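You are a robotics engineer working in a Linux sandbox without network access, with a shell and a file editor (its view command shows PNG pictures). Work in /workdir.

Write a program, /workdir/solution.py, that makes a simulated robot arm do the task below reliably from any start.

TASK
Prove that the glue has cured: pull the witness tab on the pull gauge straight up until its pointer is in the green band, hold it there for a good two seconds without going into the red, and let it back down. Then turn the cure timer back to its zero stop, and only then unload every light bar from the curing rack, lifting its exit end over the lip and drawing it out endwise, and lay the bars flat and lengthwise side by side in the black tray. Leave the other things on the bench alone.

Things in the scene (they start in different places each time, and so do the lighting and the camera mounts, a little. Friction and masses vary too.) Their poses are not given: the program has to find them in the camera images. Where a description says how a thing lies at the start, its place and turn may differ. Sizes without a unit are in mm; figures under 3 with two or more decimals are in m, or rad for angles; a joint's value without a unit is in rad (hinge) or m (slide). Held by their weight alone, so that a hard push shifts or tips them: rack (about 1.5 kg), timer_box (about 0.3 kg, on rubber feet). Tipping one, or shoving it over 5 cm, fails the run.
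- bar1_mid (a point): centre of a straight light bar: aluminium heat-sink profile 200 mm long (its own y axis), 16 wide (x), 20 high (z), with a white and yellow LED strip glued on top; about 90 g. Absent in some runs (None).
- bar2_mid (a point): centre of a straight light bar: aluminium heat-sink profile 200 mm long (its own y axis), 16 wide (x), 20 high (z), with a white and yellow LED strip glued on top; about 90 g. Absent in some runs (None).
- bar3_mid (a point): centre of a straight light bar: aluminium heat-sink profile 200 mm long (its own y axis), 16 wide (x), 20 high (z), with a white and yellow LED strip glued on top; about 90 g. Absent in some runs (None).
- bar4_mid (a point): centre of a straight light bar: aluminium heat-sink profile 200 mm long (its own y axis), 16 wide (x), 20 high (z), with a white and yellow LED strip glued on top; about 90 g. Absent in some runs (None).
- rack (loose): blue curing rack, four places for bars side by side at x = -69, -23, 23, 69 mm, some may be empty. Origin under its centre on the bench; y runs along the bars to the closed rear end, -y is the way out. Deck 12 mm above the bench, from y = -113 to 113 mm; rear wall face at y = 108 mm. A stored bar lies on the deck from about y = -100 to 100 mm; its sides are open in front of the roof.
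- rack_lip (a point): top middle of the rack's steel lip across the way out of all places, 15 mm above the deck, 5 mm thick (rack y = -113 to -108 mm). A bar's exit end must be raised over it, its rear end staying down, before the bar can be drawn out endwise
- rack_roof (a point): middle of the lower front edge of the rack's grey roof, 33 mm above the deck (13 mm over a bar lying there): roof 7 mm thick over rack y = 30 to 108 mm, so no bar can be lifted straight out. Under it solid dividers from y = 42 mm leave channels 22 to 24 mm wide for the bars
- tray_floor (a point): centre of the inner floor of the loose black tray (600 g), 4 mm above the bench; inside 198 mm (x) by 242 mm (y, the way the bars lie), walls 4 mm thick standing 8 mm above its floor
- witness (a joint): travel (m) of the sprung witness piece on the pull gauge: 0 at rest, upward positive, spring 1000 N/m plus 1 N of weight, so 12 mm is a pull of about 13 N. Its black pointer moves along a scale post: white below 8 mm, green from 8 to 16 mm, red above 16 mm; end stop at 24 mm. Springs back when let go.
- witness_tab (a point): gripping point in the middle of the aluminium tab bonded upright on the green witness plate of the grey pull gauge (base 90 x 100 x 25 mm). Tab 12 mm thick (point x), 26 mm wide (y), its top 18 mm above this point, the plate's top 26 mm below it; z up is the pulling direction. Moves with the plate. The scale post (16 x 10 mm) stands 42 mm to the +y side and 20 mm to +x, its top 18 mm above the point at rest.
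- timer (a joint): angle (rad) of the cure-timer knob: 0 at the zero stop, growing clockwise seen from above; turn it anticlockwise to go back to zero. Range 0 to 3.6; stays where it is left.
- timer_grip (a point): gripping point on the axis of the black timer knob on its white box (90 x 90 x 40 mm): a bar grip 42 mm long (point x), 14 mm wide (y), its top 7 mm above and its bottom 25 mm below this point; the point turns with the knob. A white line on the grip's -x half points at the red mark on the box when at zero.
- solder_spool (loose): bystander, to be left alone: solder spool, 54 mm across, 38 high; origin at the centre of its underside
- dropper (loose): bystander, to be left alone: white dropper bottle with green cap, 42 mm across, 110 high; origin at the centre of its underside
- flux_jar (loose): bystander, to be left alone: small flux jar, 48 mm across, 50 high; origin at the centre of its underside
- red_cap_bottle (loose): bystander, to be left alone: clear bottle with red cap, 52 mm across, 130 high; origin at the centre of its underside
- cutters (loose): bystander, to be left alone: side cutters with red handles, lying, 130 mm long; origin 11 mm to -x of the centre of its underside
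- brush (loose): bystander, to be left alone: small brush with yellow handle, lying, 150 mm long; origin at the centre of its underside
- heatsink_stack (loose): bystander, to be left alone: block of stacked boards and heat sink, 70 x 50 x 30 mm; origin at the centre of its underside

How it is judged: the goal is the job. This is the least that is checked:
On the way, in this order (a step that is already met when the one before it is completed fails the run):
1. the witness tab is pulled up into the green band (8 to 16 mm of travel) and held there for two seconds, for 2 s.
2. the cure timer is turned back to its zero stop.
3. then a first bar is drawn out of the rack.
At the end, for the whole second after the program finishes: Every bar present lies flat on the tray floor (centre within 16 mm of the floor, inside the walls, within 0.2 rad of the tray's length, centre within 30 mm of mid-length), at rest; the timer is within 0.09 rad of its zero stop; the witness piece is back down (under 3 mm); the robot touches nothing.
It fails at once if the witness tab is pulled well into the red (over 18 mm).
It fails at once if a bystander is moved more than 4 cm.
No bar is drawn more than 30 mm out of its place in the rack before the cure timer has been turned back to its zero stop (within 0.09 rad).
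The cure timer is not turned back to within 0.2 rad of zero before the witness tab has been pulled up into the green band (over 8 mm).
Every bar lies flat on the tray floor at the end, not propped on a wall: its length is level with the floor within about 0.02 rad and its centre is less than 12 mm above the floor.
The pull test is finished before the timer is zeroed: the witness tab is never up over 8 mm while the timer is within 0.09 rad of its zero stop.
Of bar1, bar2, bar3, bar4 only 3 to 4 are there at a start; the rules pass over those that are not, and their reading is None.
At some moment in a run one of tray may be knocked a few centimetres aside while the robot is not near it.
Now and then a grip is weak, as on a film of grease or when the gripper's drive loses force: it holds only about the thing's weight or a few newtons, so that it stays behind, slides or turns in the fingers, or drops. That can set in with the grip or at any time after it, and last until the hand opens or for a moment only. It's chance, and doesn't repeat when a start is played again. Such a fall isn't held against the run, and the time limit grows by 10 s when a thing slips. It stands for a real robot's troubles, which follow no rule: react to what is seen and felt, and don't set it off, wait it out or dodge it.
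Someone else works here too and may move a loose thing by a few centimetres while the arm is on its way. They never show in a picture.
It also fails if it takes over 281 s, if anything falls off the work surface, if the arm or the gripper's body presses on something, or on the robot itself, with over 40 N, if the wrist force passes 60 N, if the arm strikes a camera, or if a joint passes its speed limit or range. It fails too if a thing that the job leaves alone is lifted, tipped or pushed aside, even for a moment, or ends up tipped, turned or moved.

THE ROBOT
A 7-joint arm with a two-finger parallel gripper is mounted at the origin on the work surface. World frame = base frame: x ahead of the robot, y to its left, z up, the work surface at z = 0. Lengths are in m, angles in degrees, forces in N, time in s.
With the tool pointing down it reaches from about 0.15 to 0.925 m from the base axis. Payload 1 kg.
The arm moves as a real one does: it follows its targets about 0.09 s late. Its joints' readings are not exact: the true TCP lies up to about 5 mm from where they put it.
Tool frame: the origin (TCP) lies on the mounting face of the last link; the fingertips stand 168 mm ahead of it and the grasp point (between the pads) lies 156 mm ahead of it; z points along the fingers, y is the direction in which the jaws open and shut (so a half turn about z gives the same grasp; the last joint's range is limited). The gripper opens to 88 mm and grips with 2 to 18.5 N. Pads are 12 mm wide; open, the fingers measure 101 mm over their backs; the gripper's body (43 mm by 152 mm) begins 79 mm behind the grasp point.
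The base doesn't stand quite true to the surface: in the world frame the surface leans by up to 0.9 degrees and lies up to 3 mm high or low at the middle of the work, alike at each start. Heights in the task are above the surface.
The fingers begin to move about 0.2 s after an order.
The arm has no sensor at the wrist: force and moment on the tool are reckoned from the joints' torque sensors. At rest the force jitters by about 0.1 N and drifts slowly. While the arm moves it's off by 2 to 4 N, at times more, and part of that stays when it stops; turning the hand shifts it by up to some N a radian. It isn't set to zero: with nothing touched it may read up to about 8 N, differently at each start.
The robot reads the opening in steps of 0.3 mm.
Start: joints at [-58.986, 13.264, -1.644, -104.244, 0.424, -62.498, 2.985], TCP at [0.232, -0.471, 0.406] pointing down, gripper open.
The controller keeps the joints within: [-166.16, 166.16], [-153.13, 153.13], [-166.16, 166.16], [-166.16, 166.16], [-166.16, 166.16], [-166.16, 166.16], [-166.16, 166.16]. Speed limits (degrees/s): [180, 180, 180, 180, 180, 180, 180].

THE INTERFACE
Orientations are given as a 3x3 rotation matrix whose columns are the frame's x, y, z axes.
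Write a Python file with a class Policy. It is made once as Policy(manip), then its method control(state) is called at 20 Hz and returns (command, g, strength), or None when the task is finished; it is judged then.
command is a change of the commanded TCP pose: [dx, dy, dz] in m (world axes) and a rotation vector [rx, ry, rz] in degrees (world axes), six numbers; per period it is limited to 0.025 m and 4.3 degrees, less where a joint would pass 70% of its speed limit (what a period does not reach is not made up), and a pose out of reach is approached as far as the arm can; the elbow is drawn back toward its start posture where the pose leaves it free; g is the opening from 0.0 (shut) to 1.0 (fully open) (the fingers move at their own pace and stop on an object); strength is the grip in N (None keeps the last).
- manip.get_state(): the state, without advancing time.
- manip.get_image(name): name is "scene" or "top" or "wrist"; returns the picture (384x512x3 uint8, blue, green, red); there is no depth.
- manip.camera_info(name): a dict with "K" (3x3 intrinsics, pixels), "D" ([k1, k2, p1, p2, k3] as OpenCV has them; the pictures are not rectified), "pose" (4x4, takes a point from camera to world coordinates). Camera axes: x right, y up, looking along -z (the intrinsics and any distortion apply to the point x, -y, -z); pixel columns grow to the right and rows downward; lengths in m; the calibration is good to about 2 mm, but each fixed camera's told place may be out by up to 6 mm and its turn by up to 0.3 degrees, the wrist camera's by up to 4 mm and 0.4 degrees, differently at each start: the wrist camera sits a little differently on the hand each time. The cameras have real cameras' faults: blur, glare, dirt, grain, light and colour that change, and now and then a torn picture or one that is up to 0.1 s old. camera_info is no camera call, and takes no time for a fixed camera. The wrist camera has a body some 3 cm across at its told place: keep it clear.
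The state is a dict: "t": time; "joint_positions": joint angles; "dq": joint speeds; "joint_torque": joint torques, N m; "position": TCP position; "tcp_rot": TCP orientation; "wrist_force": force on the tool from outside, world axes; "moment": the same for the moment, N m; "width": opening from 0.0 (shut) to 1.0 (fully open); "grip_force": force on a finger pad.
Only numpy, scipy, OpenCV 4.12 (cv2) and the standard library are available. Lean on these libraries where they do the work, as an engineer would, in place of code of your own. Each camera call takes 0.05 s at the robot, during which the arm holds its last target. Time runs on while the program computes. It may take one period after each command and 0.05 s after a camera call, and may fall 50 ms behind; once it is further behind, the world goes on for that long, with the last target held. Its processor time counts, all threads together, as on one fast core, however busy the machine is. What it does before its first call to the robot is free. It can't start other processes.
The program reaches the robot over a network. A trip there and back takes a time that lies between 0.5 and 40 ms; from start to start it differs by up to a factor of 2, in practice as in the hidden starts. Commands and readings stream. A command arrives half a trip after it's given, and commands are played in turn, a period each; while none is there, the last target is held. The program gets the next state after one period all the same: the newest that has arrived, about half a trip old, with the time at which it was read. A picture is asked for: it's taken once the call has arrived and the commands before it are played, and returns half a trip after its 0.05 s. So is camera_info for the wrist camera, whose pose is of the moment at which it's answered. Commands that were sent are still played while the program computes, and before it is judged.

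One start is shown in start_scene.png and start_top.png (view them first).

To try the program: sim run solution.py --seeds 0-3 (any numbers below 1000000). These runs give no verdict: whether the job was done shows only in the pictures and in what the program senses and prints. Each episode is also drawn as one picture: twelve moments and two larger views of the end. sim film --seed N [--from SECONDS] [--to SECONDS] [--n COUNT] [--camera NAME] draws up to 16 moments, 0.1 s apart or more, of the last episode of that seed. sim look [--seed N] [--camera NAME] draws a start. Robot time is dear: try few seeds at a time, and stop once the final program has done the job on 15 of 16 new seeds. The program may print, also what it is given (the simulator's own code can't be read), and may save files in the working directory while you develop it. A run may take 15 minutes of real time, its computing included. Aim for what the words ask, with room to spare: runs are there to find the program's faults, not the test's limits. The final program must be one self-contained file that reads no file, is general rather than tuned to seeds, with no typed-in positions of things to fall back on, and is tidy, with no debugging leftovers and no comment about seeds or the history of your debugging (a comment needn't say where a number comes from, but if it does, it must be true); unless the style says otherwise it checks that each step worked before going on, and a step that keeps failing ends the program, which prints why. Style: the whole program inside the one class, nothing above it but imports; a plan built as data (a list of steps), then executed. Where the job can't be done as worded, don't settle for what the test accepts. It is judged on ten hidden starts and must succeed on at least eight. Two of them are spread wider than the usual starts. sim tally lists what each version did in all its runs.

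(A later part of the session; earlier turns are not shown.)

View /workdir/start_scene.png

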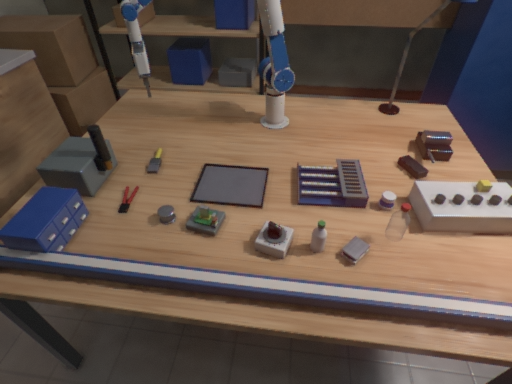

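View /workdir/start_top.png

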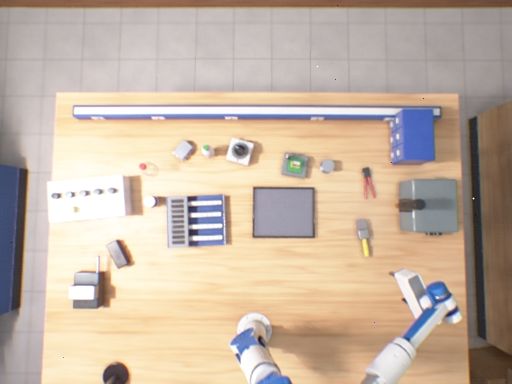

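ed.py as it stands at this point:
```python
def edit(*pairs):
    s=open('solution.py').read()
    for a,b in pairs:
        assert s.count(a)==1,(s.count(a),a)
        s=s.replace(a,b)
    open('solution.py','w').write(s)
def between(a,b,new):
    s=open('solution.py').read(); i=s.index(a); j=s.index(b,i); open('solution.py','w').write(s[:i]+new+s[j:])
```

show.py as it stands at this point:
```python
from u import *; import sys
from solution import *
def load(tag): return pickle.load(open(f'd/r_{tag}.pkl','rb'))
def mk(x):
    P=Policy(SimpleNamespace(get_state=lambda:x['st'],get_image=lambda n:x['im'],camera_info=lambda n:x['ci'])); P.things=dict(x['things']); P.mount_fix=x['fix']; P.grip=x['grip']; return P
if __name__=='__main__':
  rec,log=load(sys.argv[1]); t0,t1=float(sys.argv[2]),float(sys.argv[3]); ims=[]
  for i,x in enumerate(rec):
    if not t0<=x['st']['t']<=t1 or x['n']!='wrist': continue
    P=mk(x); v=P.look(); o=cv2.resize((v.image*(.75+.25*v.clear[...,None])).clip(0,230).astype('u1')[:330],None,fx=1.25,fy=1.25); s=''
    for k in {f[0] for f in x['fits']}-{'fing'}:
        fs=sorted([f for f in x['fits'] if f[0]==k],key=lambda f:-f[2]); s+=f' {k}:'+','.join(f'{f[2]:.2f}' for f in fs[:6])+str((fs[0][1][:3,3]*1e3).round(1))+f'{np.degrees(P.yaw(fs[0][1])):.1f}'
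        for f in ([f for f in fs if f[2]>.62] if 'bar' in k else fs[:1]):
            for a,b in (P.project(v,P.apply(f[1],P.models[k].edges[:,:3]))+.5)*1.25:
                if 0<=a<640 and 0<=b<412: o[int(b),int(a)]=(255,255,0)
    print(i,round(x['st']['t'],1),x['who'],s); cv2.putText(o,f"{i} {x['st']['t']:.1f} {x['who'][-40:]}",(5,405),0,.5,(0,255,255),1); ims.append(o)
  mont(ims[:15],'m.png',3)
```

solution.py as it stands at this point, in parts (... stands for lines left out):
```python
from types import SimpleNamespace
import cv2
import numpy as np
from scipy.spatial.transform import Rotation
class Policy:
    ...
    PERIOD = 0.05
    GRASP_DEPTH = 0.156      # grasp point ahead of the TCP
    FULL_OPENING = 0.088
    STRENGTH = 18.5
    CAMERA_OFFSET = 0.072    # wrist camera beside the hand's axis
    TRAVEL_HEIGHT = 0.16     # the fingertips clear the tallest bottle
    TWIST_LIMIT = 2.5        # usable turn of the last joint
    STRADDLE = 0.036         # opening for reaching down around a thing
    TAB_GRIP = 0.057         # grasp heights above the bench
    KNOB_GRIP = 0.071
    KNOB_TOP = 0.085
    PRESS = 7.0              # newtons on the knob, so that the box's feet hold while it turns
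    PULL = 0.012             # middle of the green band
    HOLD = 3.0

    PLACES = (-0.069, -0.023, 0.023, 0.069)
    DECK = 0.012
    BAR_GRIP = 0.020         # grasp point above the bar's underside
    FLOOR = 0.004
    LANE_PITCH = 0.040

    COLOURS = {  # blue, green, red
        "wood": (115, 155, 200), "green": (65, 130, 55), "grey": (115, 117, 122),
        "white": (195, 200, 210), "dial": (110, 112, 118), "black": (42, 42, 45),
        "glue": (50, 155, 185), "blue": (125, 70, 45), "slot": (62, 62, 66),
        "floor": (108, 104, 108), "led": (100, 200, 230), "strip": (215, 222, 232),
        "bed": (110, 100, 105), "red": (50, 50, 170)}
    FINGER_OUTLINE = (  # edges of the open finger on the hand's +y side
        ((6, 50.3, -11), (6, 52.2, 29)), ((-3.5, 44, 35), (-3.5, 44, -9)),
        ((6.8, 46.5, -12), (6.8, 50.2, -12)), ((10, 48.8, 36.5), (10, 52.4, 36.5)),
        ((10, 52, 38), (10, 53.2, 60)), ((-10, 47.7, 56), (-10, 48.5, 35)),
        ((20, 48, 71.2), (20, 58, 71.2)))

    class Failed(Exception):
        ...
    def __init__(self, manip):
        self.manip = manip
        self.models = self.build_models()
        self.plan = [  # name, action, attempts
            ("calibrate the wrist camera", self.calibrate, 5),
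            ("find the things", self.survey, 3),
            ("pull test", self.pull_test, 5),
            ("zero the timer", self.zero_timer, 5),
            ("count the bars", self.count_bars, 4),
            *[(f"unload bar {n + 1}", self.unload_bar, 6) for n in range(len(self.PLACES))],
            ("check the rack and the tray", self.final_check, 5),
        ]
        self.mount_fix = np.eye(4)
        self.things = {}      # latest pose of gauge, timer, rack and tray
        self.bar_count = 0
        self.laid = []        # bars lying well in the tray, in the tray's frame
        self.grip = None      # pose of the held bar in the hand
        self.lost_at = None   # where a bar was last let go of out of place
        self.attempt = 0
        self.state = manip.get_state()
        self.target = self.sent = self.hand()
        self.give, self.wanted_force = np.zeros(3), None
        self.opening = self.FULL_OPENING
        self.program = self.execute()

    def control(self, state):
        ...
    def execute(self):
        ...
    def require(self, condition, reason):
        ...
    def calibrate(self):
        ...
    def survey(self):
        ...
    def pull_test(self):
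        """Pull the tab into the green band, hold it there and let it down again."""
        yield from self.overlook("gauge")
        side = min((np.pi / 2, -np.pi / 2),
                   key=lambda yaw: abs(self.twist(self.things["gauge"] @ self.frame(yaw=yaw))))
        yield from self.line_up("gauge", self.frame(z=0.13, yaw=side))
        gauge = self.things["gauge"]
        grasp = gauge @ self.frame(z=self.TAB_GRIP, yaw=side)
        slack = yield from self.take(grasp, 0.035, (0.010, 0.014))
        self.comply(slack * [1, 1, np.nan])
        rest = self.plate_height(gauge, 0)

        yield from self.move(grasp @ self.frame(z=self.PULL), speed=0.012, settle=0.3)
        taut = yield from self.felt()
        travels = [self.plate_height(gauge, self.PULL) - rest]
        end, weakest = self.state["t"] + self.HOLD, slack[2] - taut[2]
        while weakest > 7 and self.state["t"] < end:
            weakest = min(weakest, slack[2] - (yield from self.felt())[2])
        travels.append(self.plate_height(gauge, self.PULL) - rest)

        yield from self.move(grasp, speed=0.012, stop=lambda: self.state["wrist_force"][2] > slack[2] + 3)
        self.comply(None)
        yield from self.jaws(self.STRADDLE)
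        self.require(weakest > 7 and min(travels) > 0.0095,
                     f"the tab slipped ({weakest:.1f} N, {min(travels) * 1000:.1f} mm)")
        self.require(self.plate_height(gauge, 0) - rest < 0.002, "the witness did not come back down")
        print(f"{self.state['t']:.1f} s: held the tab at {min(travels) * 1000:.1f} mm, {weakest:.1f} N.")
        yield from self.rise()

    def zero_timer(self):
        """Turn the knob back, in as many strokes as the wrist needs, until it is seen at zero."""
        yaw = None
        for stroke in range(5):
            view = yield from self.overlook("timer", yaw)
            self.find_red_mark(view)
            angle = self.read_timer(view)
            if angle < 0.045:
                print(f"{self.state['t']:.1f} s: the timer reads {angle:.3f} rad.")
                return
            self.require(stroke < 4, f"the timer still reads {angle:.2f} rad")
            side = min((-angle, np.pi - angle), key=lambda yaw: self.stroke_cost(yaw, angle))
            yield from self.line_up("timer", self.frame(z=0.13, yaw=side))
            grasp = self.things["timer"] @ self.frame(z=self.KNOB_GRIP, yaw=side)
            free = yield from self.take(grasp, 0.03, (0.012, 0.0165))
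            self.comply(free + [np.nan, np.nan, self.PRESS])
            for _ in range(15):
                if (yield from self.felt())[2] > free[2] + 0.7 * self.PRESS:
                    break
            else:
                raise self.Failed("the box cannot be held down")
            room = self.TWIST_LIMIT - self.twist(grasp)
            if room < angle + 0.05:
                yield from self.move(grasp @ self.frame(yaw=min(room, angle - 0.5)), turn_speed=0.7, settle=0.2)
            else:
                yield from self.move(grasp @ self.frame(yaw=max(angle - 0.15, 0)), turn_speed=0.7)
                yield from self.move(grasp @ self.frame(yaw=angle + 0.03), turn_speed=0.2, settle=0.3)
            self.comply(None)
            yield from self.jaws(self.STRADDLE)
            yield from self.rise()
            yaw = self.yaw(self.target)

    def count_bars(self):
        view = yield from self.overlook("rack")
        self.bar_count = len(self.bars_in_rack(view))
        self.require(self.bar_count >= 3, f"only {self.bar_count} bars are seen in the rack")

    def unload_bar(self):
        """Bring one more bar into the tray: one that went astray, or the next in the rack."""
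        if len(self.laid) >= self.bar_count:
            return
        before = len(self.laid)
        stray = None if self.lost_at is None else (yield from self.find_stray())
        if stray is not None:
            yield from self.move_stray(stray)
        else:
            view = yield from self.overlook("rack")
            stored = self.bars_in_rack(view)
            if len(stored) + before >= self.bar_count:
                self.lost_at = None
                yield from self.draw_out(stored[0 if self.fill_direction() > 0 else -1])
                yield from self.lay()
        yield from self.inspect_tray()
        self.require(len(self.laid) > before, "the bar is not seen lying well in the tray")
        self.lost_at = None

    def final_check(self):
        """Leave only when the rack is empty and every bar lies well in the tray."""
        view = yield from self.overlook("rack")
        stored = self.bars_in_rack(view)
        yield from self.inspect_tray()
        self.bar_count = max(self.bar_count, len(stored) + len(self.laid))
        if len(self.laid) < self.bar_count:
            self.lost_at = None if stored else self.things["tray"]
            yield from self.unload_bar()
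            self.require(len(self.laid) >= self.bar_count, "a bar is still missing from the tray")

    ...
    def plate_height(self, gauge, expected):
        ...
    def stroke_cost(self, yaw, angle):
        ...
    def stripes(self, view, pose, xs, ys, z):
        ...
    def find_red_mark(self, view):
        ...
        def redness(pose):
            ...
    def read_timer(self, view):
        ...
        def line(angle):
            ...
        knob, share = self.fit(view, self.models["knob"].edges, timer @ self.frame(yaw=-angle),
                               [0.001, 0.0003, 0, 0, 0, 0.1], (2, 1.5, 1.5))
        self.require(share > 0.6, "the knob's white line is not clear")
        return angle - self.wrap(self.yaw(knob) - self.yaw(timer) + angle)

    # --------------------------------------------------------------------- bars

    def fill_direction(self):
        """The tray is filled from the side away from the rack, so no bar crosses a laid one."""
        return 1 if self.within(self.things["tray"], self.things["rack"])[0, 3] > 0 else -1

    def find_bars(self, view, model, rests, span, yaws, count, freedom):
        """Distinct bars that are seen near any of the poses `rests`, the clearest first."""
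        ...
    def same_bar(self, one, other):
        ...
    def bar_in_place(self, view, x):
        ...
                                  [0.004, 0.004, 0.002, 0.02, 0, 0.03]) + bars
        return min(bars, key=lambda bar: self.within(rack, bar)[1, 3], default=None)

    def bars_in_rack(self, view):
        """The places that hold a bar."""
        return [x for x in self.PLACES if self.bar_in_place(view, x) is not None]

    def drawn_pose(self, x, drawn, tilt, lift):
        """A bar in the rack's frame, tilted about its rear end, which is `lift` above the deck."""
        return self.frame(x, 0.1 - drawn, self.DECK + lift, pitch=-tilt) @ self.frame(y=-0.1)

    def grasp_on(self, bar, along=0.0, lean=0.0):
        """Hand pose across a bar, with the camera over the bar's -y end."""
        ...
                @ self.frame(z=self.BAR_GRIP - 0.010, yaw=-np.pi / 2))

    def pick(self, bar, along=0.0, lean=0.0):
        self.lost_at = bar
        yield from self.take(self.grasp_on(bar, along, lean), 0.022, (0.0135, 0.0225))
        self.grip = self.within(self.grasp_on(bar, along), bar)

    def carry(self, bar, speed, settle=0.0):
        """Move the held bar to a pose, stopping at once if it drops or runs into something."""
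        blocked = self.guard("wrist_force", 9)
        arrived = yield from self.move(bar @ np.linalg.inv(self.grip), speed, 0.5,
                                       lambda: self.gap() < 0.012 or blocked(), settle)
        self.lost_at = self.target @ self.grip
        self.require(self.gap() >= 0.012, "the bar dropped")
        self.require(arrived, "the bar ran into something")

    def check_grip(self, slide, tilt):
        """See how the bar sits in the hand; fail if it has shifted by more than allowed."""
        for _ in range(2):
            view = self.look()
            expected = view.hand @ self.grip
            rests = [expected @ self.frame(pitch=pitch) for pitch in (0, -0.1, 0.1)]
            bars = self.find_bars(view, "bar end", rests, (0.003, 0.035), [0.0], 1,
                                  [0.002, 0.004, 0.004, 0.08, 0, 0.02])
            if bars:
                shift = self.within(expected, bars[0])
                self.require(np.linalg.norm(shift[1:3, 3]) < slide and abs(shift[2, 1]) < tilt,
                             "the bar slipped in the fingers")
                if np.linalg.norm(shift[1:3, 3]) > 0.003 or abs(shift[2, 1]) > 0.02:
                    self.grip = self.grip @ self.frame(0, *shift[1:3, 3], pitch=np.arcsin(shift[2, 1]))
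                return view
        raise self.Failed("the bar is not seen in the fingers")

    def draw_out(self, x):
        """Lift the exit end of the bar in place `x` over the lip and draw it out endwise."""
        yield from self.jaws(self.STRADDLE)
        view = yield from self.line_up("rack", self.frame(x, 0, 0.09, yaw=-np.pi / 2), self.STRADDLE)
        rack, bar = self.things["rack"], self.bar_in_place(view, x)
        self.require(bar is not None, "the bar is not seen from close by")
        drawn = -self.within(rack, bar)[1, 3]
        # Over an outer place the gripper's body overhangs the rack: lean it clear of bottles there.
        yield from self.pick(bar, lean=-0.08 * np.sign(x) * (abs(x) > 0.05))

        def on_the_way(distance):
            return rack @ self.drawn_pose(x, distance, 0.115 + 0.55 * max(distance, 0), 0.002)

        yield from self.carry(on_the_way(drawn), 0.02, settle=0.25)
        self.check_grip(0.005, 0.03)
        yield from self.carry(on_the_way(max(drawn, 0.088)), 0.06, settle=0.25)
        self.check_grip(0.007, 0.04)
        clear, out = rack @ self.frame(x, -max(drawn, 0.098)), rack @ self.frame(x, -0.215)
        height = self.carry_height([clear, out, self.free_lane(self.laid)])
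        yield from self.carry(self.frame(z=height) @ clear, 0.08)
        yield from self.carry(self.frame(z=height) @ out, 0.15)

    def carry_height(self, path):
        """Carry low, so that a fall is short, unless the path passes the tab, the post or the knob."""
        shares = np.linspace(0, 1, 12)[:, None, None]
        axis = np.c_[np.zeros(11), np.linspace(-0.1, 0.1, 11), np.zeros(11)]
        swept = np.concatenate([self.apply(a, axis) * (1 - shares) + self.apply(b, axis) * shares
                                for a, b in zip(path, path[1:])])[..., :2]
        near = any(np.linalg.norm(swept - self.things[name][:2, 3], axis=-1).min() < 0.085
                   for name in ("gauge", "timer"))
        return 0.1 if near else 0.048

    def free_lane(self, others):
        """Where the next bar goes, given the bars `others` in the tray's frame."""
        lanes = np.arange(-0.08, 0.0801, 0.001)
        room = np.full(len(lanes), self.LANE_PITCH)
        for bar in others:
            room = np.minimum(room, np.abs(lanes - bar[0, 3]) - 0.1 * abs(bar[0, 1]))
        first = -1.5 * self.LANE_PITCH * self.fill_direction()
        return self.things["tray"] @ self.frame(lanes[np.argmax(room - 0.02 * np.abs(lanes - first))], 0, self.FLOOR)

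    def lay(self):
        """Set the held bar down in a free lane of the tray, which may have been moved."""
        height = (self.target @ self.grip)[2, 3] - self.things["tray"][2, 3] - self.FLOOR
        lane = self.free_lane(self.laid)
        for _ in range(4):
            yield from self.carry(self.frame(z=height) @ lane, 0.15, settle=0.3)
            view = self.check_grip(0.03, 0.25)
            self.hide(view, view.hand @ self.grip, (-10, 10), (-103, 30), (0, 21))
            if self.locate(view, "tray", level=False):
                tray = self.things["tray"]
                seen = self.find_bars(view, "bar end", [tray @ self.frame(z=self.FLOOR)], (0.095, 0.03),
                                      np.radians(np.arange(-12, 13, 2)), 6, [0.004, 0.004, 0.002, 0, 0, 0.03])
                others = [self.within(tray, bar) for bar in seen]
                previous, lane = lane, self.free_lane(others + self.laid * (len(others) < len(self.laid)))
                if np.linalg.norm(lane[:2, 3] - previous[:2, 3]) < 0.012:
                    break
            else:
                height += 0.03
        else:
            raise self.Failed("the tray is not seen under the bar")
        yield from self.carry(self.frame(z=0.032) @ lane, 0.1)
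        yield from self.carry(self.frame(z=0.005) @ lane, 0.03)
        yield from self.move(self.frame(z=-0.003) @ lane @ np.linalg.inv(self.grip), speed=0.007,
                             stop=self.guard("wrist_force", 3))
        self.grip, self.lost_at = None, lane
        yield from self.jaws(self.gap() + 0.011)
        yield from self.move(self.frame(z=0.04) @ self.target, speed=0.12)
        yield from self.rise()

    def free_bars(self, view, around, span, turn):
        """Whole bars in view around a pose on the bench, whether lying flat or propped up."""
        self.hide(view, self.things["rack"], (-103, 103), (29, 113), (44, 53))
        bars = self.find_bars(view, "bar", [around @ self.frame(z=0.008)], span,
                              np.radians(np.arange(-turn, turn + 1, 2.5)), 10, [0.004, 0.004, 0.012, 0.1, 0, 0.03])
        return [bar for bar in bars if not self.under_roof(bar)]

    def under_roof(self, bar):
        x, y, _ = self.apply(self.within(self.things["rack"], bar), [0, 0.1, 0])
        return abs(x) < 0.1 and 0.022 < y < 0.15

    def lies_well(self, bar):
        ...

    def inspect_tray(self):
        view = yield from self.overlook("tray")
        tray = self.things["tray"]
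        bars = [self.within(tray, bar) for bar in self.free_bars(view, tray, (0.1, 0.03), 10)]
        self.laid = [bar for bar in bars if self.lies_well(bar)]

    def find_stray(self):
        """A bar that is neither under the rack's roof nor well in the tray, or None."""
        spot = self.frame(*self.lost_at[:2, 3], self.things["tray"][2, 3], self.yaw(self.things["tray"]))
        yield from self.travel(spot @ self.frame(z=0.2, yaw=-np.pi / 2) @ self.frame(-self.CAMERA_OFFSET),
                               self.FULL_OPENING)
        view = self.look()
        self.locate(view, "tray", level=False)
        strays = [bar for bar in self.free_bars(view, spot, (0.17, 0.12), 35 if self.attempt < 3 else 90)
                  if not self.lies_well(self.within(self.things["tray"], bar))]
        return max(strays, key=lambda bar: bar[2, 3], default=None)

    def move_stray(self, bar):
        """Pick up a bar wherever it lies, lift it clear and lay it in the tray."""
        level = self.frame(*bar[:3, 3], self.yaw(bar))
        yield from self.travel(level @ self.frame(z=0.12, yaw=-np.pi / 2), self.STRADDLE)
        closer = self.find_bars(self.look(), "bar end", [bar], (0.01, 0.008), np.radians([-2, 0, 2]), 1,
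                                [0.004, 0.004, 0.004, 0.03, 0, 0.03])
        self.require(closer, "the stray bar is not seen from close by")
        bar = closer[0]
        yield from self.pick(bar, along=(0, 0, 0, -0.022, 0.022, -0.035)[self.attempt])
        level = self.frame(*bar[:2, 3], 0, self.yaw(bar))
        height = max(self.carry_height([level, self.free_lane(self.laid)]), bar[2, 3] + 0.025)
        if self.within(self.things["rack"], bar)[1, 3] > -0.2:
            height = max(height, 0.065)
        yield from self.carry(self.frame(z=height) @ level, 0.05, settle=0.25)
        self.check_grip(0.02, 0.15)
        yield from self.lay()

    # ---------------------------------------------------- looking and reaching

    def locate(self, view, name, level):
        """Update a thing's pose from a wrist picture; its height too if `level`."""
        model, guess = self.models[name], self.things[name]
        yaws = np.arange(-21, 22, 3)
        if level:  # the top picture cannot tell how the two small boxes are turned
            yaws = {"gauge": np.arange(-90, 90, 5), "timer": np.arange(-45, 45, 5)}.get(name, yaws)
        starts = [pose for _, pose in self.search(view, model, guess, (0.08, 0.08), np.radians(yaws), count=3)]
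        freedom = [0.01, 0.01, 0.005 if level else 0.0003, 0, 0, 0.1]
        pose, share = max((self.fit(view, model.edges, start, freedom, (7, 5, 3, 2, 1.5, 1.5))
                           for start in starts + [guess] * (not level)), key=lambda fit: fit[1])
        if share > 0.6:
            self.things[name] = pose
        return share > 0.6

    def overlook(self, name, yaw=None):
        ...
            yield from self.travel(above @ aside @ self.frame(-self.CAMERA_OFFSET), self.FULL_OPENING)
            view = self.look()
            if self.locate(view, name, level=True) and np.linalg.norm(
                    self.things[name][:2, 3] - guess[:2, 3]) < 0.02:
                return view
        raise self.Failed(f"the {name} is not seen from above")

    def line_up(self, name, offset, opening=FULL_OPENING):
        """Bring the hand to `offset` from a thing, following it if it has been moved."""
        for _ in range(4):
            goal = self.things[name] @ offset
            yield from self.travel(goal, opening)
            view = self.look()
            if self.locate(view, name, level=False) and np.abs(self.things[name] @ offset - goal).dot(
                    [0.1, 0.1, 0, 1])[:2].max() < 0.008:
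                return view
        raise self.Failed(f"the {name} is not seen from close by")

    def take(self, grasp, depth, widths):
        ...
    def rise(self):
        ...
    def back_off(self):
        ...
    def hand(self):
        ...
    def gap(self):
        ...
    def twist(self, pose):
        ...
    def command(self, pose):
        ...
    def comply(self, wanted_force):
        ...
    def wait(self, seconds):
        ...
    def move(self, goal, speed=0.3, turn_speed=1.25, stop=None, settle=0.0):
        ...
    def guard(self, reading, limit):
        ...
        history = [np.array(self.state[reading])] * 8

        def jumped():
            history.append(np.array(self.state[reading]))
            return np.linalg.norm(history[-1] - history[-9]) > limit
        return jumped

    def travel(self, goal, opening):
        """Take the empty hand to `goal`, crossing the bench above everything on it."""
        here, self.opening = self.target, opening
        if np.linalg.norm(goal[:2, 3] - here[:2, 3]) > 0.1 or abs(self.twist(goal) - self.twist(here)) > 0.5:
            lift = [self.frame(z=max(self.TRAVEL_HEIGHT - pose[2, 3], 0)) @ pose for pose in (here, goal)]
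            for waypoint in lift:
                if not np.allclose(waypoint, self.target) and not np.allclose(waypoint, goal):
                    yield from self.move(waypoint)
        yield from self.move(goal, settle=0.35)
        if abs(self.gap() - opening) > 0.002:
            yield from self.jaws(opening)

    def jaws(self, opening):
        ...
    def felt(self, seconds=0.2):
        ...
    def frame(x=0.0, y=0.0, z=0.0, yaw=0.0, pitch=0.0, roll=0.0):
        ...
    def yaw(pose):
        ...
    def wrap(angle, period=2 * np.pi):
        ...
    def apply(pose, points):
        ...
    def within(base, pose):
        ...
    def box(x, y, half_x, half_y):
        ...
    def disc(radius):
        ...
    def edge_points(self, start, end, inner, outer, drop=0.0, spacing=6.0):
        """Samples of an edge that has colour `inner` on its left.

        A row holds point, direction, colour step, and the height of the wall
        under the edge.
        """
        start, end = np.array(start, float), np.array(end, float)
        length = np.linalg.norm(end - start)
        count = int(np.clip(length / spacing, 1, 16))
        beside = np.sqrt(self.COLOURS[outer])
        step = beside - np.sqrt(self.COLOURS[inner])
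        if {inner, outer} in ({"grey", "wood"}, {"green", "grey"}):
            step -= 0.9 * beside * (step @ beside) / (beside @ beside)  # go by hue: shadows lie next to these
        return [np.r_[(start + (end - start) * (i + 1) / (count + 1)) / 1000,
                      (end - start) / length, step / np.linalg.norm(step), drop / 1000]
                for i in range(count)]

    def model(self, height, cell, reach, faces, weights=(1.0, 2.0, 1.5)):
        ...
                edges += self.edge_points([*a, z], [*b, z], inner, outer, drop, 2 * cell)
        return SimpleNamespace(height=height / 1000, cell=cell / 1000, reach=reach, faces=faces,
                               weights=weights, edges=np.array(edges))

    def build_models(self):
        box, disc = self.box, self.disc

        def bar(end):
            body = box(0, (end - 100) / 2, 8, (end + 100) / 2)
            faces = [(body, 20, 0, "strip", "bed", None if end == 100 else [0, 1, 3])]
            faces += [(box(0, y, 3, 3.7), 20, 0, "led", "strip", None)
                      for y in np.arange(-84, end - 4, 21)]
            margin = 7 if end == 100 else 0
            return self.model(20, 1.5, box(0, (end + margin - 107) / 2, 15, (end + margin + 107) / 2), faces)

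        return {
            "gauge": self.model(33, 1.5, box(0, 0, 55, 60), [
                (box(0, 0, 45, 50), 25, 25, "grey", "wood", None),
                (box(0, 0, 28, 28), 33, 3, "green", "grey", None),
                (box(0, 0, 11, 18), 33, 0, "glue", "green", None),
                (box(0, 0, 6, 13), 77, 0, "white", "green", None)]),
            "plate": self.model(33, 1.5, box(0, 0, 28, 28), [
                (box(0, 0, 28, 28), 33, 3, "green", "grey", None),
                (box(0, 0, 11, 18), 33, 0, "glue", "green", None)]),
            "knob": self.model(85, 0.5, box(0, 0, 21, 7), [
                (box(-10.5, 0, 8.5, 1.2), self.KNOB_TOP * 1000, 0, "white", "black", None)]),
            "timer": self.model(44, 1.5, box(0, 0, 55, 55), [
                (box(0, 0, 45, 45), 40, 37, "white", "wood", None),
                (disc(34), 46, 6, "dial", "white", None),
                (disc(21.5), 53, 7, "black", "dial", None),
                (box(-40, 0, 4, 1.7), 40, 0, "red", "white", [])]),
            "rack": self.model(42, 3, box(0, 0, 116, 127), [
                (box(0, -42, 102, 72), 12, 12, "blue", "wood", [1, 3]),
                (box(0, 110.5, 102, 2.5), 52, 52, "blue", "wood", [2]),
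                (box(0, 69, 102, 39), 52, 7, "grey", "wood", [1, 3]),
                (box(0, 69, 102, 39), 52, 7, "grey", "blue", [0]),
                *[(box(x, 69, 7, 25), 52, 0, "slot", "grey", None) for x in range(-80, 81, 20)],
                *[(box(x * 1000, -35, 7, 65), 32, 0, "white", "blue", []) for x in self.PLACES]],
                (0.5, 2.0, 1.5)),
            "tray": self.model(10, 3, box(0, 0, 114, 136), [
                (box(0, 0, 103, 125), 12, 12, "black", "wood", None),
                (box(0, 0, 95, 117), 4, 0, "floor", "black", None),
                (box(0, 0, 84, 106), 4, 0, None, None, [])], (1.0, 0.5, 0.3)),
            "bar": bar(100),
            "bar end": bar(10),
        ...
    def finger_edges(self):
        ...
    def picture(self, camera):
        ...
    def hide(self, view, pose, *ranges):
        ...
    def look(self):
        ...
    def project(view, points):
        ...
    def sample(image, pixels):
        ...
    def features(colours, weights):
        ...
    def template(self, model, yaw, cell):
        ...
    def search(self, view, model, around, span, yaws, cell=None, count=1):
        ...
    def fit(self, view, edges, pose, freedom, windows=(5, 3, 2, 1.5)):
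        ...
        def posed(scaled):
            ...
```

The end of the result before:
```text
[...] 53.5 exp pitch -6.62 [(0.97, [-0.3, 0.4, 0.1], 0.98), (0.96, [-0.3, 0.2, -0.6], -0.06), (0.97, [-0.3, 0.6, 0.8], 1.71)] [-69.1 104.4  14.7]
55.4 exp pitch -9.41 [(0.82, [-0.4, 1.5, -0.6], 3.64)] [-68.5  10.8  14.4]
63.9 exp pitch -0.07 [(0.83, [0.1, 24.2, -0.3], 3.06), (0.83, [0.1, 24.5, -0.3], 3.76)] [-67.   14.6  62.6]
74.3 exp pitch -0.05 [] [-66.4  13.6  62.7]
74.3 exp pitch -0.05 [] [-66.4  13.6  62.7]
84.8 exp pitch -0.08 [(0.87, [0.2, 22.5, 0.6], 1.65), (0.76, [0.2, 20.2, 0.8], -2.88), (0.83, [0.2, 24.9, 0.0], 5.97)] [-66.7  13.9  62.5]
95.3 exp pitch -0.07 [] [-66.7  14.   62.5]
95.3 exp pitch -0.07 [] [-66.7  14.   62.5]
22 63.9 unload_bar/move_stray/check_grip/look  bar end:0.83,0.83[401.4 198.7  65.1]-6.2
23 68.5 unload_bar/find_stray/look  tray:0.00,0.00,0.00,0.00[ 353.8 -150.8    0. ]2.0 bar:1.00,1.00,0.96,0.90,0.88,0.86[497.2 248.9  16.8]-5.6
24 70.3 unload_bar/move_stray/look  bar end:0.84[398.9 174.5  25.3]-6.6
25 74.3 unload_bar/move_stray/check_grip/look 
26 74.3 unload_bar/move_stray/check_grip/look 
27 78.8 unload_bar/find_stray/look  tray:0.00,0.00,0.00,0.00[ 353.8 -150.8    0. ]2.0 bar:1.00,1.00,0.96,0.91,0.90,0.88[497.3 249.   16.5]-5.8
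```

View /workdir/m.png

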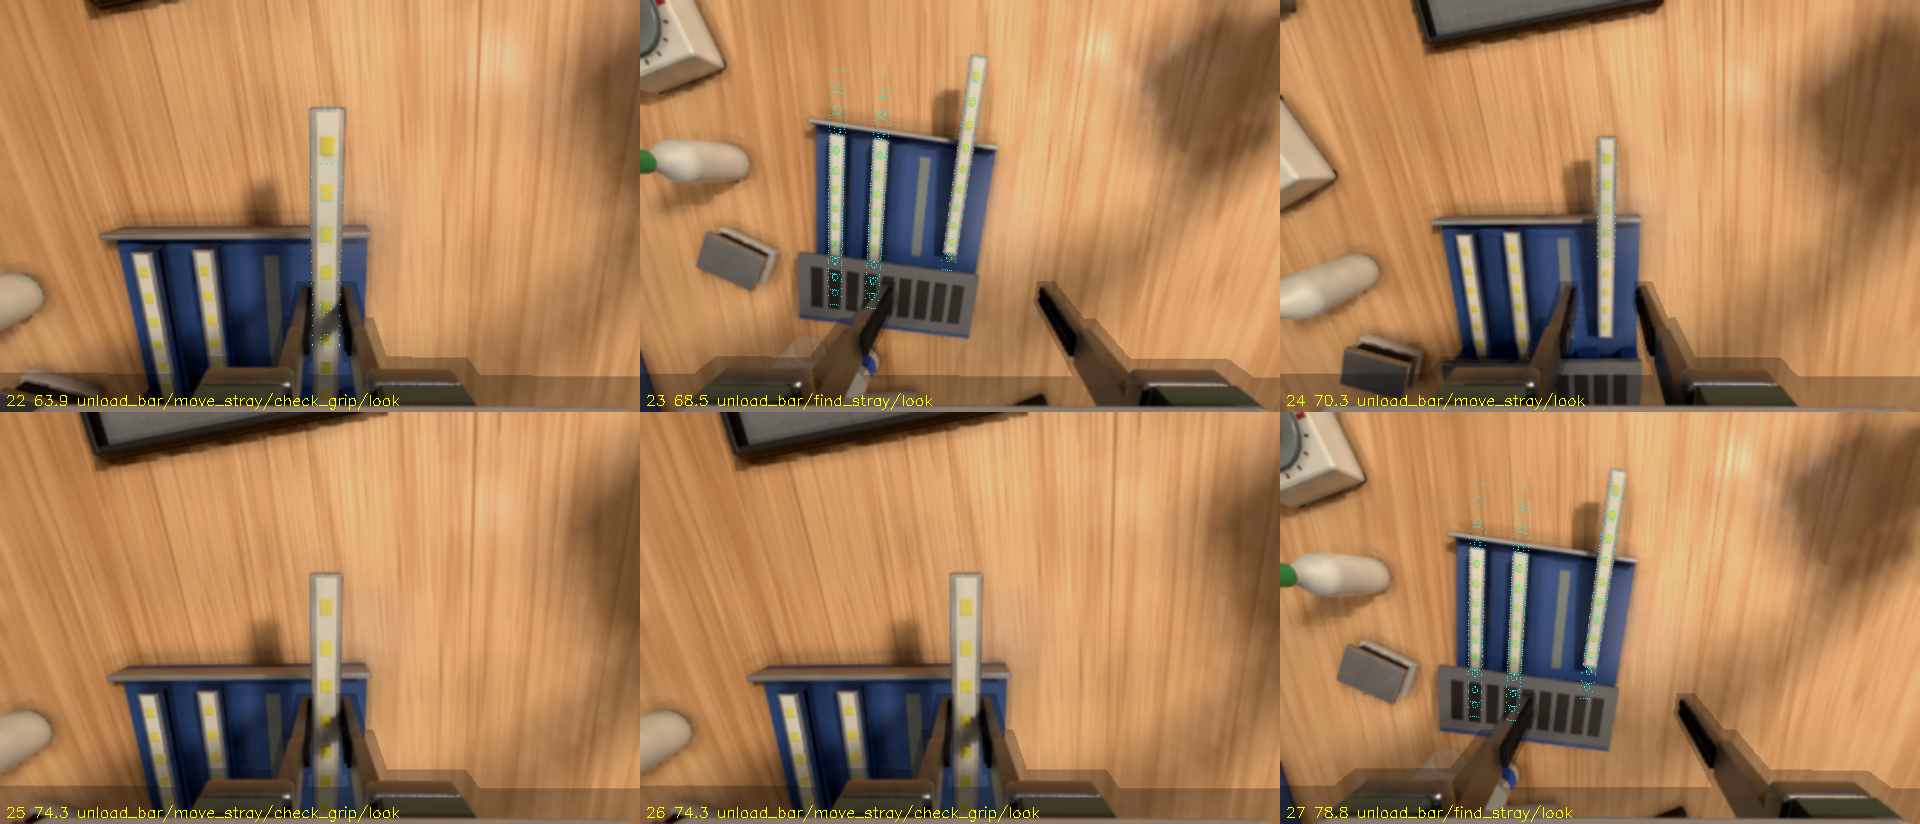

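```bash
cd /workdir; python3 - <<'E'
from ed import *
between('        def bar(end):','        return {\n','''        def bar(leds):
            rows = np.array(self.LEDS[:leds]) * 1000
            return self.model(20.5, 1.5, box(0, rows.mean(), 6, np.ptp(rows) / 2 + 12),
                              [(box(0, y, 3, 3.7), 20.5, 0, "led", "strip", None) for y in rows], (0.2, 0.3, 2.5))

''')
edit(('"bar": bar(100)','"bar": bar(9)'),('"bar end": bar(10)','"bar end": bar(5)'),
('''        "bed": (110, 100, 105), "red"''','''        "red"'''),
("    FLOOR = 0.004\n","    LEDS = np.arange(-4, 5) * 0.021\n    FLOOR = 0.004\n"),
("np.array(self.LEDS[:leds]) * 1000","self.LEDS[:leds] * 1000"),
('({"grey", "wood"}, {"green", "grey"})','({"grey", "wood"}, {"green", "grey"}, {"led", "strip"})'),
("        self.bar_count = 0\n","        self.bar_count = 0\n        self.filling = 1      # direction along the tray's x in which it is filled\n"),
("first = -1.5 * self.LANE_PITCH * self.fill_direction()","first = -1.5 * self.LANE_PITCH * self.filling"),
('''            self.comply(None)
            yield from self.jaws(self.STRADDLE)
            yield from self.rise()
''','''            self.comply(free + [np.nan, np.nan, 0])
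            yield from self.wait(0.6)
            self.comply(None)
            yield from self.jaws(self.STRADDLE)
            yield from self.rise()
'''),
('''        starts = [pose for _, pose in self.search(view, model, guess, (0.08, 0.08), np.radians(yaws), count=3)]
''','''        matches = self.search(view, model, guess, (0.08, 0.08), np.radians(yaws), count=3)
        if matches[0][0] < 0.3:
            return False
        starts = [pose for _, pose in matches]
'''),
("def line_up(self, name, offset, opening=FULL_OPENING):","def line_up(self, name, offset):"),
('''            yield from self.travel(goal, opening)
            view = self.look()
            if self.locate(view, name, level=False) and np.abs(self.things[name] @ offset - goal).dot(
                    [0.1, 0.1, 0, 1])[:2].max() < 0.008:
                return view
''','''            yield from self.travel(goal, self.FULL_OPENING)
            if self.locate(self.look(), name, level=False):
                error = self.within(goal, self.things[name] @ offset)
                if np.linalg.norm(error[:2, 3]) < 0.008 and abs(self.yaw(error)) < 0.08:
                    return
'''),
)
between('    def count_bars','    def final_check','''    def count_bars(self):
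        """Count the bars, and fill the tray from the side away from the rack so that none crosses another."""
        yield from self.overlook("tray")
        view = yield from self.overlook("rack")
        self.bar_count = len(self.bars_in_rack(view))
        self.require(self.bar_count >= 3, f"only {self.bar_count} bars are seen in the rack")
        self.filling = 1 if self.within(self.things["tray"], self.things["rack"])[0, 3] > 0 else -1

    def unload_bar(self):
        """Bring one more bar into the tray: one that went astray, or the next in the rack."""
        before = len(self.laid)
        if before >= self.bar_count:
            return
        view = yield from self.overlook("rack")
        stored = self.bars_in_rack(view)
        if len(stored) + before >= self.bar_count:
            yield from self.draw_out(*stored[0 if self.filling > 0 else -1])
            yield from self.lay()
        else:
            yield from self.inspect_tray()
            if len(self.laid) > before:
                return
            yield from self.lift_stray((yield from self.find_stray()))
            yield from self.lay()
        yield from self.inspect_tray()
        self.require(len(self.laid) > before, "the bar is not seen lying well in the tray")

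''')
edit(("            self.lost_at = None if stored else self.things[\"tray\"]\n",""),
("        self.lost_at = None   # where a bar was last let go of out of place\n","        self.last_bar = None  # where a bar was last held\n"))
between('    def fill_direction','    def drawn_pose','''    def count_leds(self, view, bar):
        """Slide a bar's pose by whole LED pitches onto the lit row; returns it and the support for it."""
        pitch, count = self.LEDS[1] - self.LEDS[0], len(self.LEDS)
        ys = self.LEDS[0] + pitch * np.arange(-count - 0.5, 2 * count, 0.5)
        colours = np.mean([self.stripes(view, bar, [-0.0015, 0, 0.0015], ys + d, 0.0205) for d in (-0.0015, 0.0015)], 0)
        yellow = np.log(colours[:, 1] + 25) - np.log(colours[:, 0] + 25)
        contrast = yellow[1::2] - np.maximum(yellow[:-1:2], yellow[2::2])
        centres = self.apply(bar, np.c_[ys * 0, ys, ys * 0 + 0.0205])
        clear = self.sample(view.clear, self.project(view, centres)[None])[0] > 0.9
        votes = np.clip(contrast / 0.06 - 1, -1, 1) * (clear[1::2] & clear[:-1:2] & clear[2::2])
        shifts = np.arange(-count, count + 1)
        support = np.convolve(votes, np.ones(count), "valid") - 0.01 * np.abs(shifts)
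        return bar @ self.frame(y=shifts[support.argmax()] * pitch), support.max()

    def find_bars(self, view, model, rests, span, yaws, count, freedom):
        """Distinct bars whose LEDs are seen near any of the poses `rests`, the clearest first."""
        model, fits, bars = self.models[model], [], []
        for rest in rests:
            for score, pose in self.search(view, model, rest, span, yaws, count=count):
                if score > 0.3:
                    pose, _ = self.fit(view, model.edges, pose, freedom, (3, 2))
                    pose, _ = self.count_leds(view, pose)
                    pose, share = self.fit(view, model.edges, pose, freedom, (3, 2, 1.5))
                    pose, support = self.count_leds(view, pose)
                    if share > 0.55 and support > 2.5:
                        fits.append((support + share, pose))
        for _, pose in sorted(fits, key=lambda fit: -fit[0]):
            offsets = [self.within(pose, other) for other in bars]
            if not any(abs(o[0, 3]) < 0.011 and abs(o[1, 3]) < 0.15 and abs(o[0, 1]) < 0.12 for o in offsets):
                bars.append(pose)
        return bars

    def hide_roof(self, view):
        self.hide(view, self.things["rack"], (-103, 103), (29, 113), (44, 53))

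    def bar_in_place(self, view, x):
        """The bar whose rear end is under the roof in place `x`, or None.

        It lies on the deck or, if part drawn, has its exit end on the lip.
        """
        rack = self.things["rack"]
        self.hide_roof(view)

        def resting(drawn):
            return self.drawn_pose(x, drawn, np.arctan(0.015 / (0.208 - drawn)) * (drawn > 0.009), 0)

        for drawn in (0.0, 0.025, 0.06):
            for bar in self.find_bars(view, "bar end", [rack @ resting(drawn)], (0.012, 0.014),
                                      np.radians(np.arange(-6, 7, 2)), 1, [0.004, 0.004, 0.0005, 0, 0, 0.03]):
                found = -self.within(rack, bar)[1, 3]
                if found < -0.012:  # the rear wall rules this out: the first LED was missed
                    found, bar = found + 0.021, bar @ self.frame(y=-0.021)
                if abs(found - drawn) < 0.022 and (found > 0.009) == (drawn > 0) and self.under_roof(bar):
                    return bar
        return None

    def bars_in_rack(self, view):
        """Place and pose of every bar in the rack."""
        return [(x, bar) for x in self.PLACES if (bar := self.bar_in_place(view, x)) is not None]

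''')
between('    def pick(','    def carry(','''    def pick(self, bar, along, lean=0.0):
        self.last_bar = bar
        yield from self.take(self.grasp_on(bar, along, lean), 0.022, (0.0135, 0.0225))
        self.grip = self.within(self.grasp_on(bar, along), bar)

''')
edit(("        self.lost_at = self.target @ self.grip\n","        self.last_bar = self.target @ self.grip\n"),
("self.grip, self.lost_at = None, lane","self.grip, self.last_bar = None, lane"))
between('    def check_grip','    def carry_height','''    def check_grip(self, slide, tilt):
        """See how the bar sits in the hand; fail if it has shifted by more than allowed."""
        for _ in range(2):
            view = self.look()
            expected = view.hand @ self.grip
            for pitch in (0, -0.2, 0.2):
                bars = self.find_bars(view, "bar end", [expected @ self.frame(pitch=pitch)], (0.003, 0.012), [0.0],
                                      1, [0.002, 0.004, 0.006, 0.15, 0, 0.02])
                if bars:
                    shift = self.within(expected, bars[0])
                    slid, tilted = np.linalg.norm(shift[1:3, 3]), np.arcsin(shift[2, 1])
                    self.require(slid < slide and abs(tilted) < tilt,
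                                 f"the bar slipped in the fingers ({slid * 1000:.0f} mm, {tilted:.2f} rad)")
                    if slid > 0.004 or abs(tilted) > 0.06:
                        self.grip = self.grip @ self.frame(0, *shift[1:3, 3], pitch=tilted)
                    return view
        raise self.Failed("the bar is not seen in the fingers")

    def draw_out(self, x, from_above):
        """Lift the exit end of the bar in place `x` over the lip and draw it out endwise."""
        rack = self.things["rack"]
        drawn = -self.within(rack, from_above)[1, 3]
        yield from self.travel(rack @ self.frame(x, -drawn, 0.14, yaw=-np.pi / 2), self.STRADDLE, settle=0)
        yield from self.move(rack @ self.frame(x, -drawn, 0.09, yaw=-np.pi / 2), speed=0.15, settle=0.35)
        bar = self.bar_in_place(self.look(), x)
        self.require(bar is not None and np.linalg.norm(bar[:3, 3] - from_above[:3, 3]) < 0.005,
                     "the bar is no longer where it was")
        rack = self.frame(*(bar - from_above)[:2, 3]) @ rack
        # Over an outer place the gripper's body overhangs the rack: lean it clear of bottles there.
        yield from self.pick(bar, -0.006 * (self.attempt % 3 == 2), -0.08 * np.sign(x) * (abs(x) > 0.05))

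        def on_the_way(distance):
            return rack @ self.drawn_pose(x, distance, 0.12 + 0.5 * max(distance, 0), 0.002)

        yield from self.carry(on_the_way(drawn), 0.02, settle=0.25)
        self.check_grip(0.005, 0.06)
        yield from self.carry(on_the_way(max(drawn, 0.088)), 0.06, settle=0.25)
        self.check_grip(0.008, 0.08)
        clear, out = rack @ self.frame(x, -0.098), rack @ self.frame(x, -0.215)
        height = self.carry_height([clear, out, self.free_lane(self.laid)])
        yield from self.carry(self.frame(z=height) @ clear, 0.08)
        yield from self.carry(self.frame(z=height) @ out, 0.15)

''')
edit(("    def travel(self, goal, opening):","    def travel(self, goal, opening, settle=0.35):"),("yield from self.move(goal, settle=0.35)","yield from self.move(goal, settle=settle)"),
('''        self.hide(view, self.things["rack"], (-103, 103), (29, 113), (44, 53))
        bars = self.find_bars(view, "bar", [around @ self.frame(z=0.008)], span,''','''        self.hide_roof(view)
        bars = self.find_bars(view, "bar", [around @ self.frame(z=z) for z in heights], span,'''),
("def free_bars(self, view, around, span, turn):","def free_bars(self, view, around, span, turn, heights):"),
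("(0.1, 0.03), 10)]","(0.1, 0.03), 10, [self.FLOOR])]"),
("return abs(x) < 0.1 and 0.022 < y < 0.15","return abs(x) < 0.1 and 0.024 < y < 0.15"))
between('    def find_stray','    # ---------------------------------------------------- looking','''    def find_stray(self):
        """A bar that is neither under the rack's roof nor well in the tray."""
        rack, tray = self.things["rack"], self.things["tray"]
        for x, y in ([] if self.last_bar is None else [self.last_bar[:2, 3]]) + [
                tray[:2, 3], (rack[:2, 3] + tray[:2, 3]) / 2]:
            spot = self.frame(x, y, tray[2, 3], self.yaw(tray))
            yield from self.travel(spot @ self.frame(z=0.2, yaw=-np.pi / 2) @ self.frame(-self.CAMERA_OFFSET),
                                   self.FULL_OPENING)
            view = self.look()
            for turn in (25, 90):
                strays = [bar for bar in self.free_bars(view, spot, (0.15, 0.08), turn, [0.003, 0.022])
                          if not self.lies_well(self.within(tray, bar))]
                if strays:
                    return max(strays, key=lambda bar: bar[2, 3])
        raise self.Failed("a bar is missing")

    def lift_stray(self, bar):
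        """Pick up a bar wherever it lies and lift it clear."""
        level = self.frame(*bar[:3, 3], self.yaw(bar))
        yield from self.travel(level @ self.frame(z=0.13, yaw=-np.pi / 2), self.STRADDLE)
        closer = self.find_bars(self.look(), "bar", [bar], (0.01, 0.008), np.radians([-2, 0, 2]), 1,
                                [0.004, 0.004, 0.006, 0.06, 0, 0.03])
        self.require(closer, "the stray bar is not seen from close by")
        bar = closer[0]
        yield from self.pick(bar, (0, 0, 0, -0.022, 0.022, -0.035)[self.attempt])
        level = self.frame(*bar[:2, 3], 0, self.yaw(bar))
        height = max(self.carry_height([level, self.free_lane(self.laid)]), bar[2, 3] + 0.025)
        if self.within(self.things["rack"], bar)[1, 3] > -0.2:
            height = max(height, 0.065)
        yield from self.carry(self.frame(z=height) @ level, 0.05, settle=0.25)
        self.check_grip(0.02, 0.15)

''')
E
cat > t_b.py <<'E'
from show import *
import time
for t in sys.argv[1:]:
  rec,log=load(t)
  for x in rec:
    P=mk(x); w=x['who']; t0=time.time()
    if x['n']!='wrist': continue
    v=P.look(); R=P.things.get('rack')
    f=lambda b:((P.within(R,b)[:3,3]*1e3).round(1).tolist(),round(float(np.degrees(b[2,1])),1))
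    if 'check_grip' in w:
        E=P.hand()@x['grip']; bs=P.find_bars(v,'bar end',[E],(.003,.012),[0.],1,[0.002, 0.004, 0.006, 0.15, 0, 0.02]); o=[((P.within(E,b)[:3,3]*1e3).round(1).tolist(),round(float(np.degrees(P.within(E,b)[2,1])),1)) for b in bs]
    elif 'find_stray' in w: o=[f(b) for b in P.free_bars(v,P.frame(*v.pose[:2,3],0,P.yaw(v.hand)+np.pi/2),(.15,.08),25,[.003,.022])]
    elif 'unload_bar/overlook' in w or 'draw_out' in w: o=[f(b) for _,b in P.bars_in_rack(v)]
    else: continue
    print(round(x['st']['t'],1),w[-25:],o,round(time.time()-t0,1))
E
python3 t_b.py 22860473 22860515
```

```text
37.9 unload_bar/overlook/look [([-69.5, -1.2, 12.0], 0.0), ([-23.3, 0.9, 11.9], 0.0), ([22.6, 2.7, 12.0], 0.0), ([68.9, 0.7, 12.0], 0.0)] 0.2
40.0 bar/draw_out/line_up/look [([-70.7, -0.1, 12.0], 0.0), ([-24.6, 2.0, 12.1], 0.0), ([21.7, 3.8, 12.2], 0.0), ([67.8, 1.8, 12.2], 0.0)] 0.2
43.8 /draw_out/check_grip/look [([-0.2, 0.4, -0.1], -0.0)] 0.0
47.1 nload_bar/find_stray/look [] 1.1
48.6 unload_bar/overlook/look [([-65.9, 0.9, 12.0], 0.0), ([-21.8, 0.9, 12.0], 0.0), ([24.2, 2.6, 11.9], 0.0), ([70.5, 0.9, 12.1], 0.0)] 0.3
51.5 bar/draw_out/line_up/look [([-67.9, -1.3, 11.8], 0.0), ([-24.5, -1.4, 11.8], 0.0), ([21.3, 0.5, 11.9], 0.0), ([67.4, -1.4, 12.0], 0.0)] 0.3
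55.4 /draw_out/check_grip/look [([0.7, 0.7, 0.4], 0.0)] 0.0
58.2 nload_bar/find_stray/look [] 1.5
59.6 unload_bar/overlook/look [([-66.5, 3.5, 11.9], 0.0), ([-22.9, 2.7, 12.0], 0.0), ([22.8, 3.5, 11.9], 0.0), ([73.9, 2.4, 12.0], 0.0)] 0.3
61.9 bar/draw_out/line_up/look [([-68.4, 0.3, 12.0], 0.0), ([-25.0, 0.2, 12.0], 0.0), ([21.0, 2.1, 12.0], 0.0), ([71.5, 2.1, 12.0], 0.0)] 0.4
65.8 /draw_out/check_grip/look [([0.7, 0.6, 0.4], 0.8)] 0.0
68.6 nload_bar/find_stray/look [] 1.5
70.6 unload_bar/overlook/look [([-66.7, 4.2, 12.1], 0.0), ([-22.5, 2.9, 12.0], 0.0), ([23.8, 4.1, 12.1], 0.0), ([73.6, 4.2, 12.1], 0.0)] 0.3
73.5 bar/draw_out/line_up/look [([-67.6, -1.1, 11.8], 0.0), ([-24.3, -1.1, 11.8], 0.0), ([21.5, 1.0, 11.9], 0.0), ([71.0, 2.5, 11.9], 0.0)] 0.3
77.3 /draw_out/check_grip/look [([0.6, 0.6, -0.0], 0.0)] 0.0
80.2 nload_bar/find_stray/look [] 1.4
82.0 unload_bar/overlook/look [([-67.0, 3.4, 11.9], 0.0), ([-23.3, 2.6, 12.0], 0.0), ([22.5, 3.2, 11.9], 0.0), ([73.0, 5.3, 12.0], 0.0)] 0.3
84.3 bar/draw_out/line_up/look [([-68.6, 0.2, 12.0], 0.0), ([-24.9, 0.1, 12.0], 0.0), ([21.0, 2.0, 12.1], 0.0), ([71.2, 5.3, 12.1], 0.0)] 0.3
88.2 /draw_out/check_grip/look [([0.3, 0.9, 1.6], 1.3)] 0.0
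91.5 nload_bar/find_stray/look [] 1.6
93.4 unload_bar/overlook/look [([-66.7, 4.3, 12.1], 0.0), ([-22.5, 2.9, 12.0], 0.0), ([23.9, 4.2, 12.1], 0.0), ([71.6, 7.3, 12.0], 0.0)] 0.5
96.2 bar/draw_out/line_up/look [([-67.7, -1.0, 11.8], 0.0), ([-24.4, -1.1, 11.9], 0.0), ([21.5, 1.0, 12.0], 0.0), ([69.3, 5.5, 11.9], 0.0)] 0.4
99.9 /draw_out/check_grip/look [([0.6, 0.5, -0.1], -0.5)] 0.0
37.0 unload_bar/overlook/look [([-69.5, 2.0, 12.0], 0.0), ([22.4, -1.8, 11.9], 0.0), ([68.5, -0.5, 12.0], 0.0)] 0.5
39.1 bar/draw_out/line_up/look [([-70.3, 3.7, 12.0], 0.0), ([22.0, -0.0, 12.0], 0.0), ([67.6, 1.2, 12.0], 0.0)] 0.5
42.7 /draw_out/check_grip/look [([-0.2, 0.6, 0.4], 1.5)] 0.0
46.0 nload_bar/find_stray/look [] 1.9
47.4 unload_bar/overlook/look [([-67.2, 3.9, 12.0], 0.0), ([23.6, -2.2, 12.0], 0.0), ([69.8, -0.9, 12.0], 0.0)] 0.6
49.8 bar/draw_out/line_up/look [([-69.0, 4.9, 12.0], 0.0), ([21.8, -1.2, 11.9], 0.0), ([67.6, 0.1, 12.0], 0.0)] 0.5
53.5 /draw_out/check_grip/look [([-0.3, 0.6, -0.1], 1.4)] 0.0
55.4 /draw_out/check_grip/look [([-0.4, 0.0, -1.2], -0.0)] 0.0
58.3 nload_bar/find_stray/look [([-66.6, -86.1, 24.3], -6.8)] 1.5
63.9 ove_stray/check_grip/look [([0.1, -1.6, 3.6], -2.2)] 0.0
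68.5 nload_bar/find_stray/look [([-66.8, -86.8, 25.0], -7.0)] 1.5
74.3 ove_stray/check_grip/look [([-0.0, -1.0, 1.2], -1.9)] 0.0
74.3 ove_stray/check_grip/look [([-0.0, -1.0, 1.1], -2.0)] 0.0
78.8 nload_bar/find_stray/look [([-66.7, -86.4, 24.2], -6.0)] 1.5
84.8 ove_stray/check_grip/look [([0.3, -0.6, 2.0], -2.5)] 0.0
89.3 nload_bar/find_stray/look [([-66.7, -86.2, 24.1], -6.3)] 1.9
95.3 ove_stray/check_grip/look [([0.2, -0.2, 0.0], -1.4)] 0.0
95.3 ove_stray/check_grip/look [([0.4, -0.7, 0.7], -1.8)] 0.0
```

```bash
cd /workdir; python3 mkdev.py; time sim run dev.py --seeds 0,5,18,24
```

```text
seed 0: ran (87.7 s, 4.03 s of it while the program computed)
  peaks (forces smoothed over 0.04 s; joint_speed as a share of its limit): {'wrist_N': 14.59, 'joint_speed': 0.41}; upsets: ['tray knocked at 55.7 s']
  printed:
    18.2 s: held the tab at 11.8 mm, 15.6 N.
    35.1 s: the timer reads -0.028 rad.
    64.3 s: unload bar 2, attempt 1: the bar slipped in the fingers (20 mm, 0.02 rad)
    69.7 s: unload bar 2, attempt 2: the bar is no longer where it was
    74.2 s: unload bar 2, attempt 3: the bar is no longer where it was
    77.7 s: unload bar 2, attempt 4: the bar is no longer where it was
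    82.2 s: unload bar 2, attempt 5: the bar is no longer where it was
    85.8 s: unload bar 2, attempt 6: the bar is no longer where it was
    Giving up: 'unload bar 2' failed 6 times.
    tag 23204860
seed 5: ran (112.97 s, 5.11 s of it while the program computed)
  peaks (forces smoothed over 0.04 s; joint_speed as a share of its limit): {'wrist_N': 14.77, 'joint_speed': 0.36}; upsets: ['tray knocked at 22.8 s']
  printed:
    18.3 s: held the tab at 12.2 mm, 16.1 N.
    34.8 s: the timer reads -0.004 rad.
    88.9 s: unload bar 3, attempt 1: the bar slipped in the fingers (19 mm, 0.06 rad)
    94.4 s: unload bar 3, attempt 2: the bar is no longer where it was
    98.9 s: unload bar 3, attempt 3: the bar is no longer where it was
    102.5 s: unload bar 3, attempt 4: the bar is no longer where it was
    107.0 s: unload bar 3, attempt 5: the bar is no longer where it was
    111.1 s: unload bar 3, attempt 6: the bar is no longer where it was
    Giving up: 'unload bar 3' failed 6 times.
    tag 23204858
seed 18: ran (119.02 s, 4.69 s of it while the program computed)
  peaks (forces smoothed over 0.04 s; joint_speed as a share of its limit): {'wrist_N': 14.99, 'joint_speed': 0.36}; upsets: ['tray was moved 35 mm at 2.9 s', 'tray knocked at 22.4 s']
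  printed:
    17.4 s: held the tab at 11.7 mm, 16.5 N.
    35.8 s: the timer reads -0.016 rad.
    117.4 s: done, 4 bars are in the tray.
    tag 23204564
seed 24: ran (76.63 s, 3.74 s of it while the program computed)
  peaks (forces smoothed over 0.04 s; joint_speed as a share of its limit): {'wrist_N': 14.26, 'joint_speed': 0.4}; upsets: ['tray was moved 35 mm at 2.8 s', 'tray knocked at 44.7 s']
  printed:
    18.4 s: held the tab at 11.5 mm, 15.8 N.
    36.9 s: the timer reads -0.013 rad.
    50.9 s: unload bar 1, attempt 1: the bar slipped in the fingers (20 mm, 0.02 rad)
    56.6 s: unload bar 1, attempt 2: the bar is no longer where it was
    61.2 s: unload bar 1, attempt 3: the bar is no longer where it was
    65.7 s: unload bar 1, attempt 4: the bar is no longer where it was
    70.3 s: unload bar 1, attempt 5: the bar is no longer where it was
    74.8 s: unload bar 1, attempt 6: the bar is no longer where it was
    Giving up: 'unload bar 1' failed 6 times.
    tag 23204299
seed 0 drawn, picture: /workdir/pics/film_16_0.png
seed 5 drawn, picture: /workdir/pics/film_16_5.png
seed 18 drawn, picture: /workdir/pics/film_16_18.png
seed 24 drawn, picture: /workdir/pics/film_16_24.png
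4 run

real	7m4.229s
user	0m0.072s
sys	0m0.023s
```

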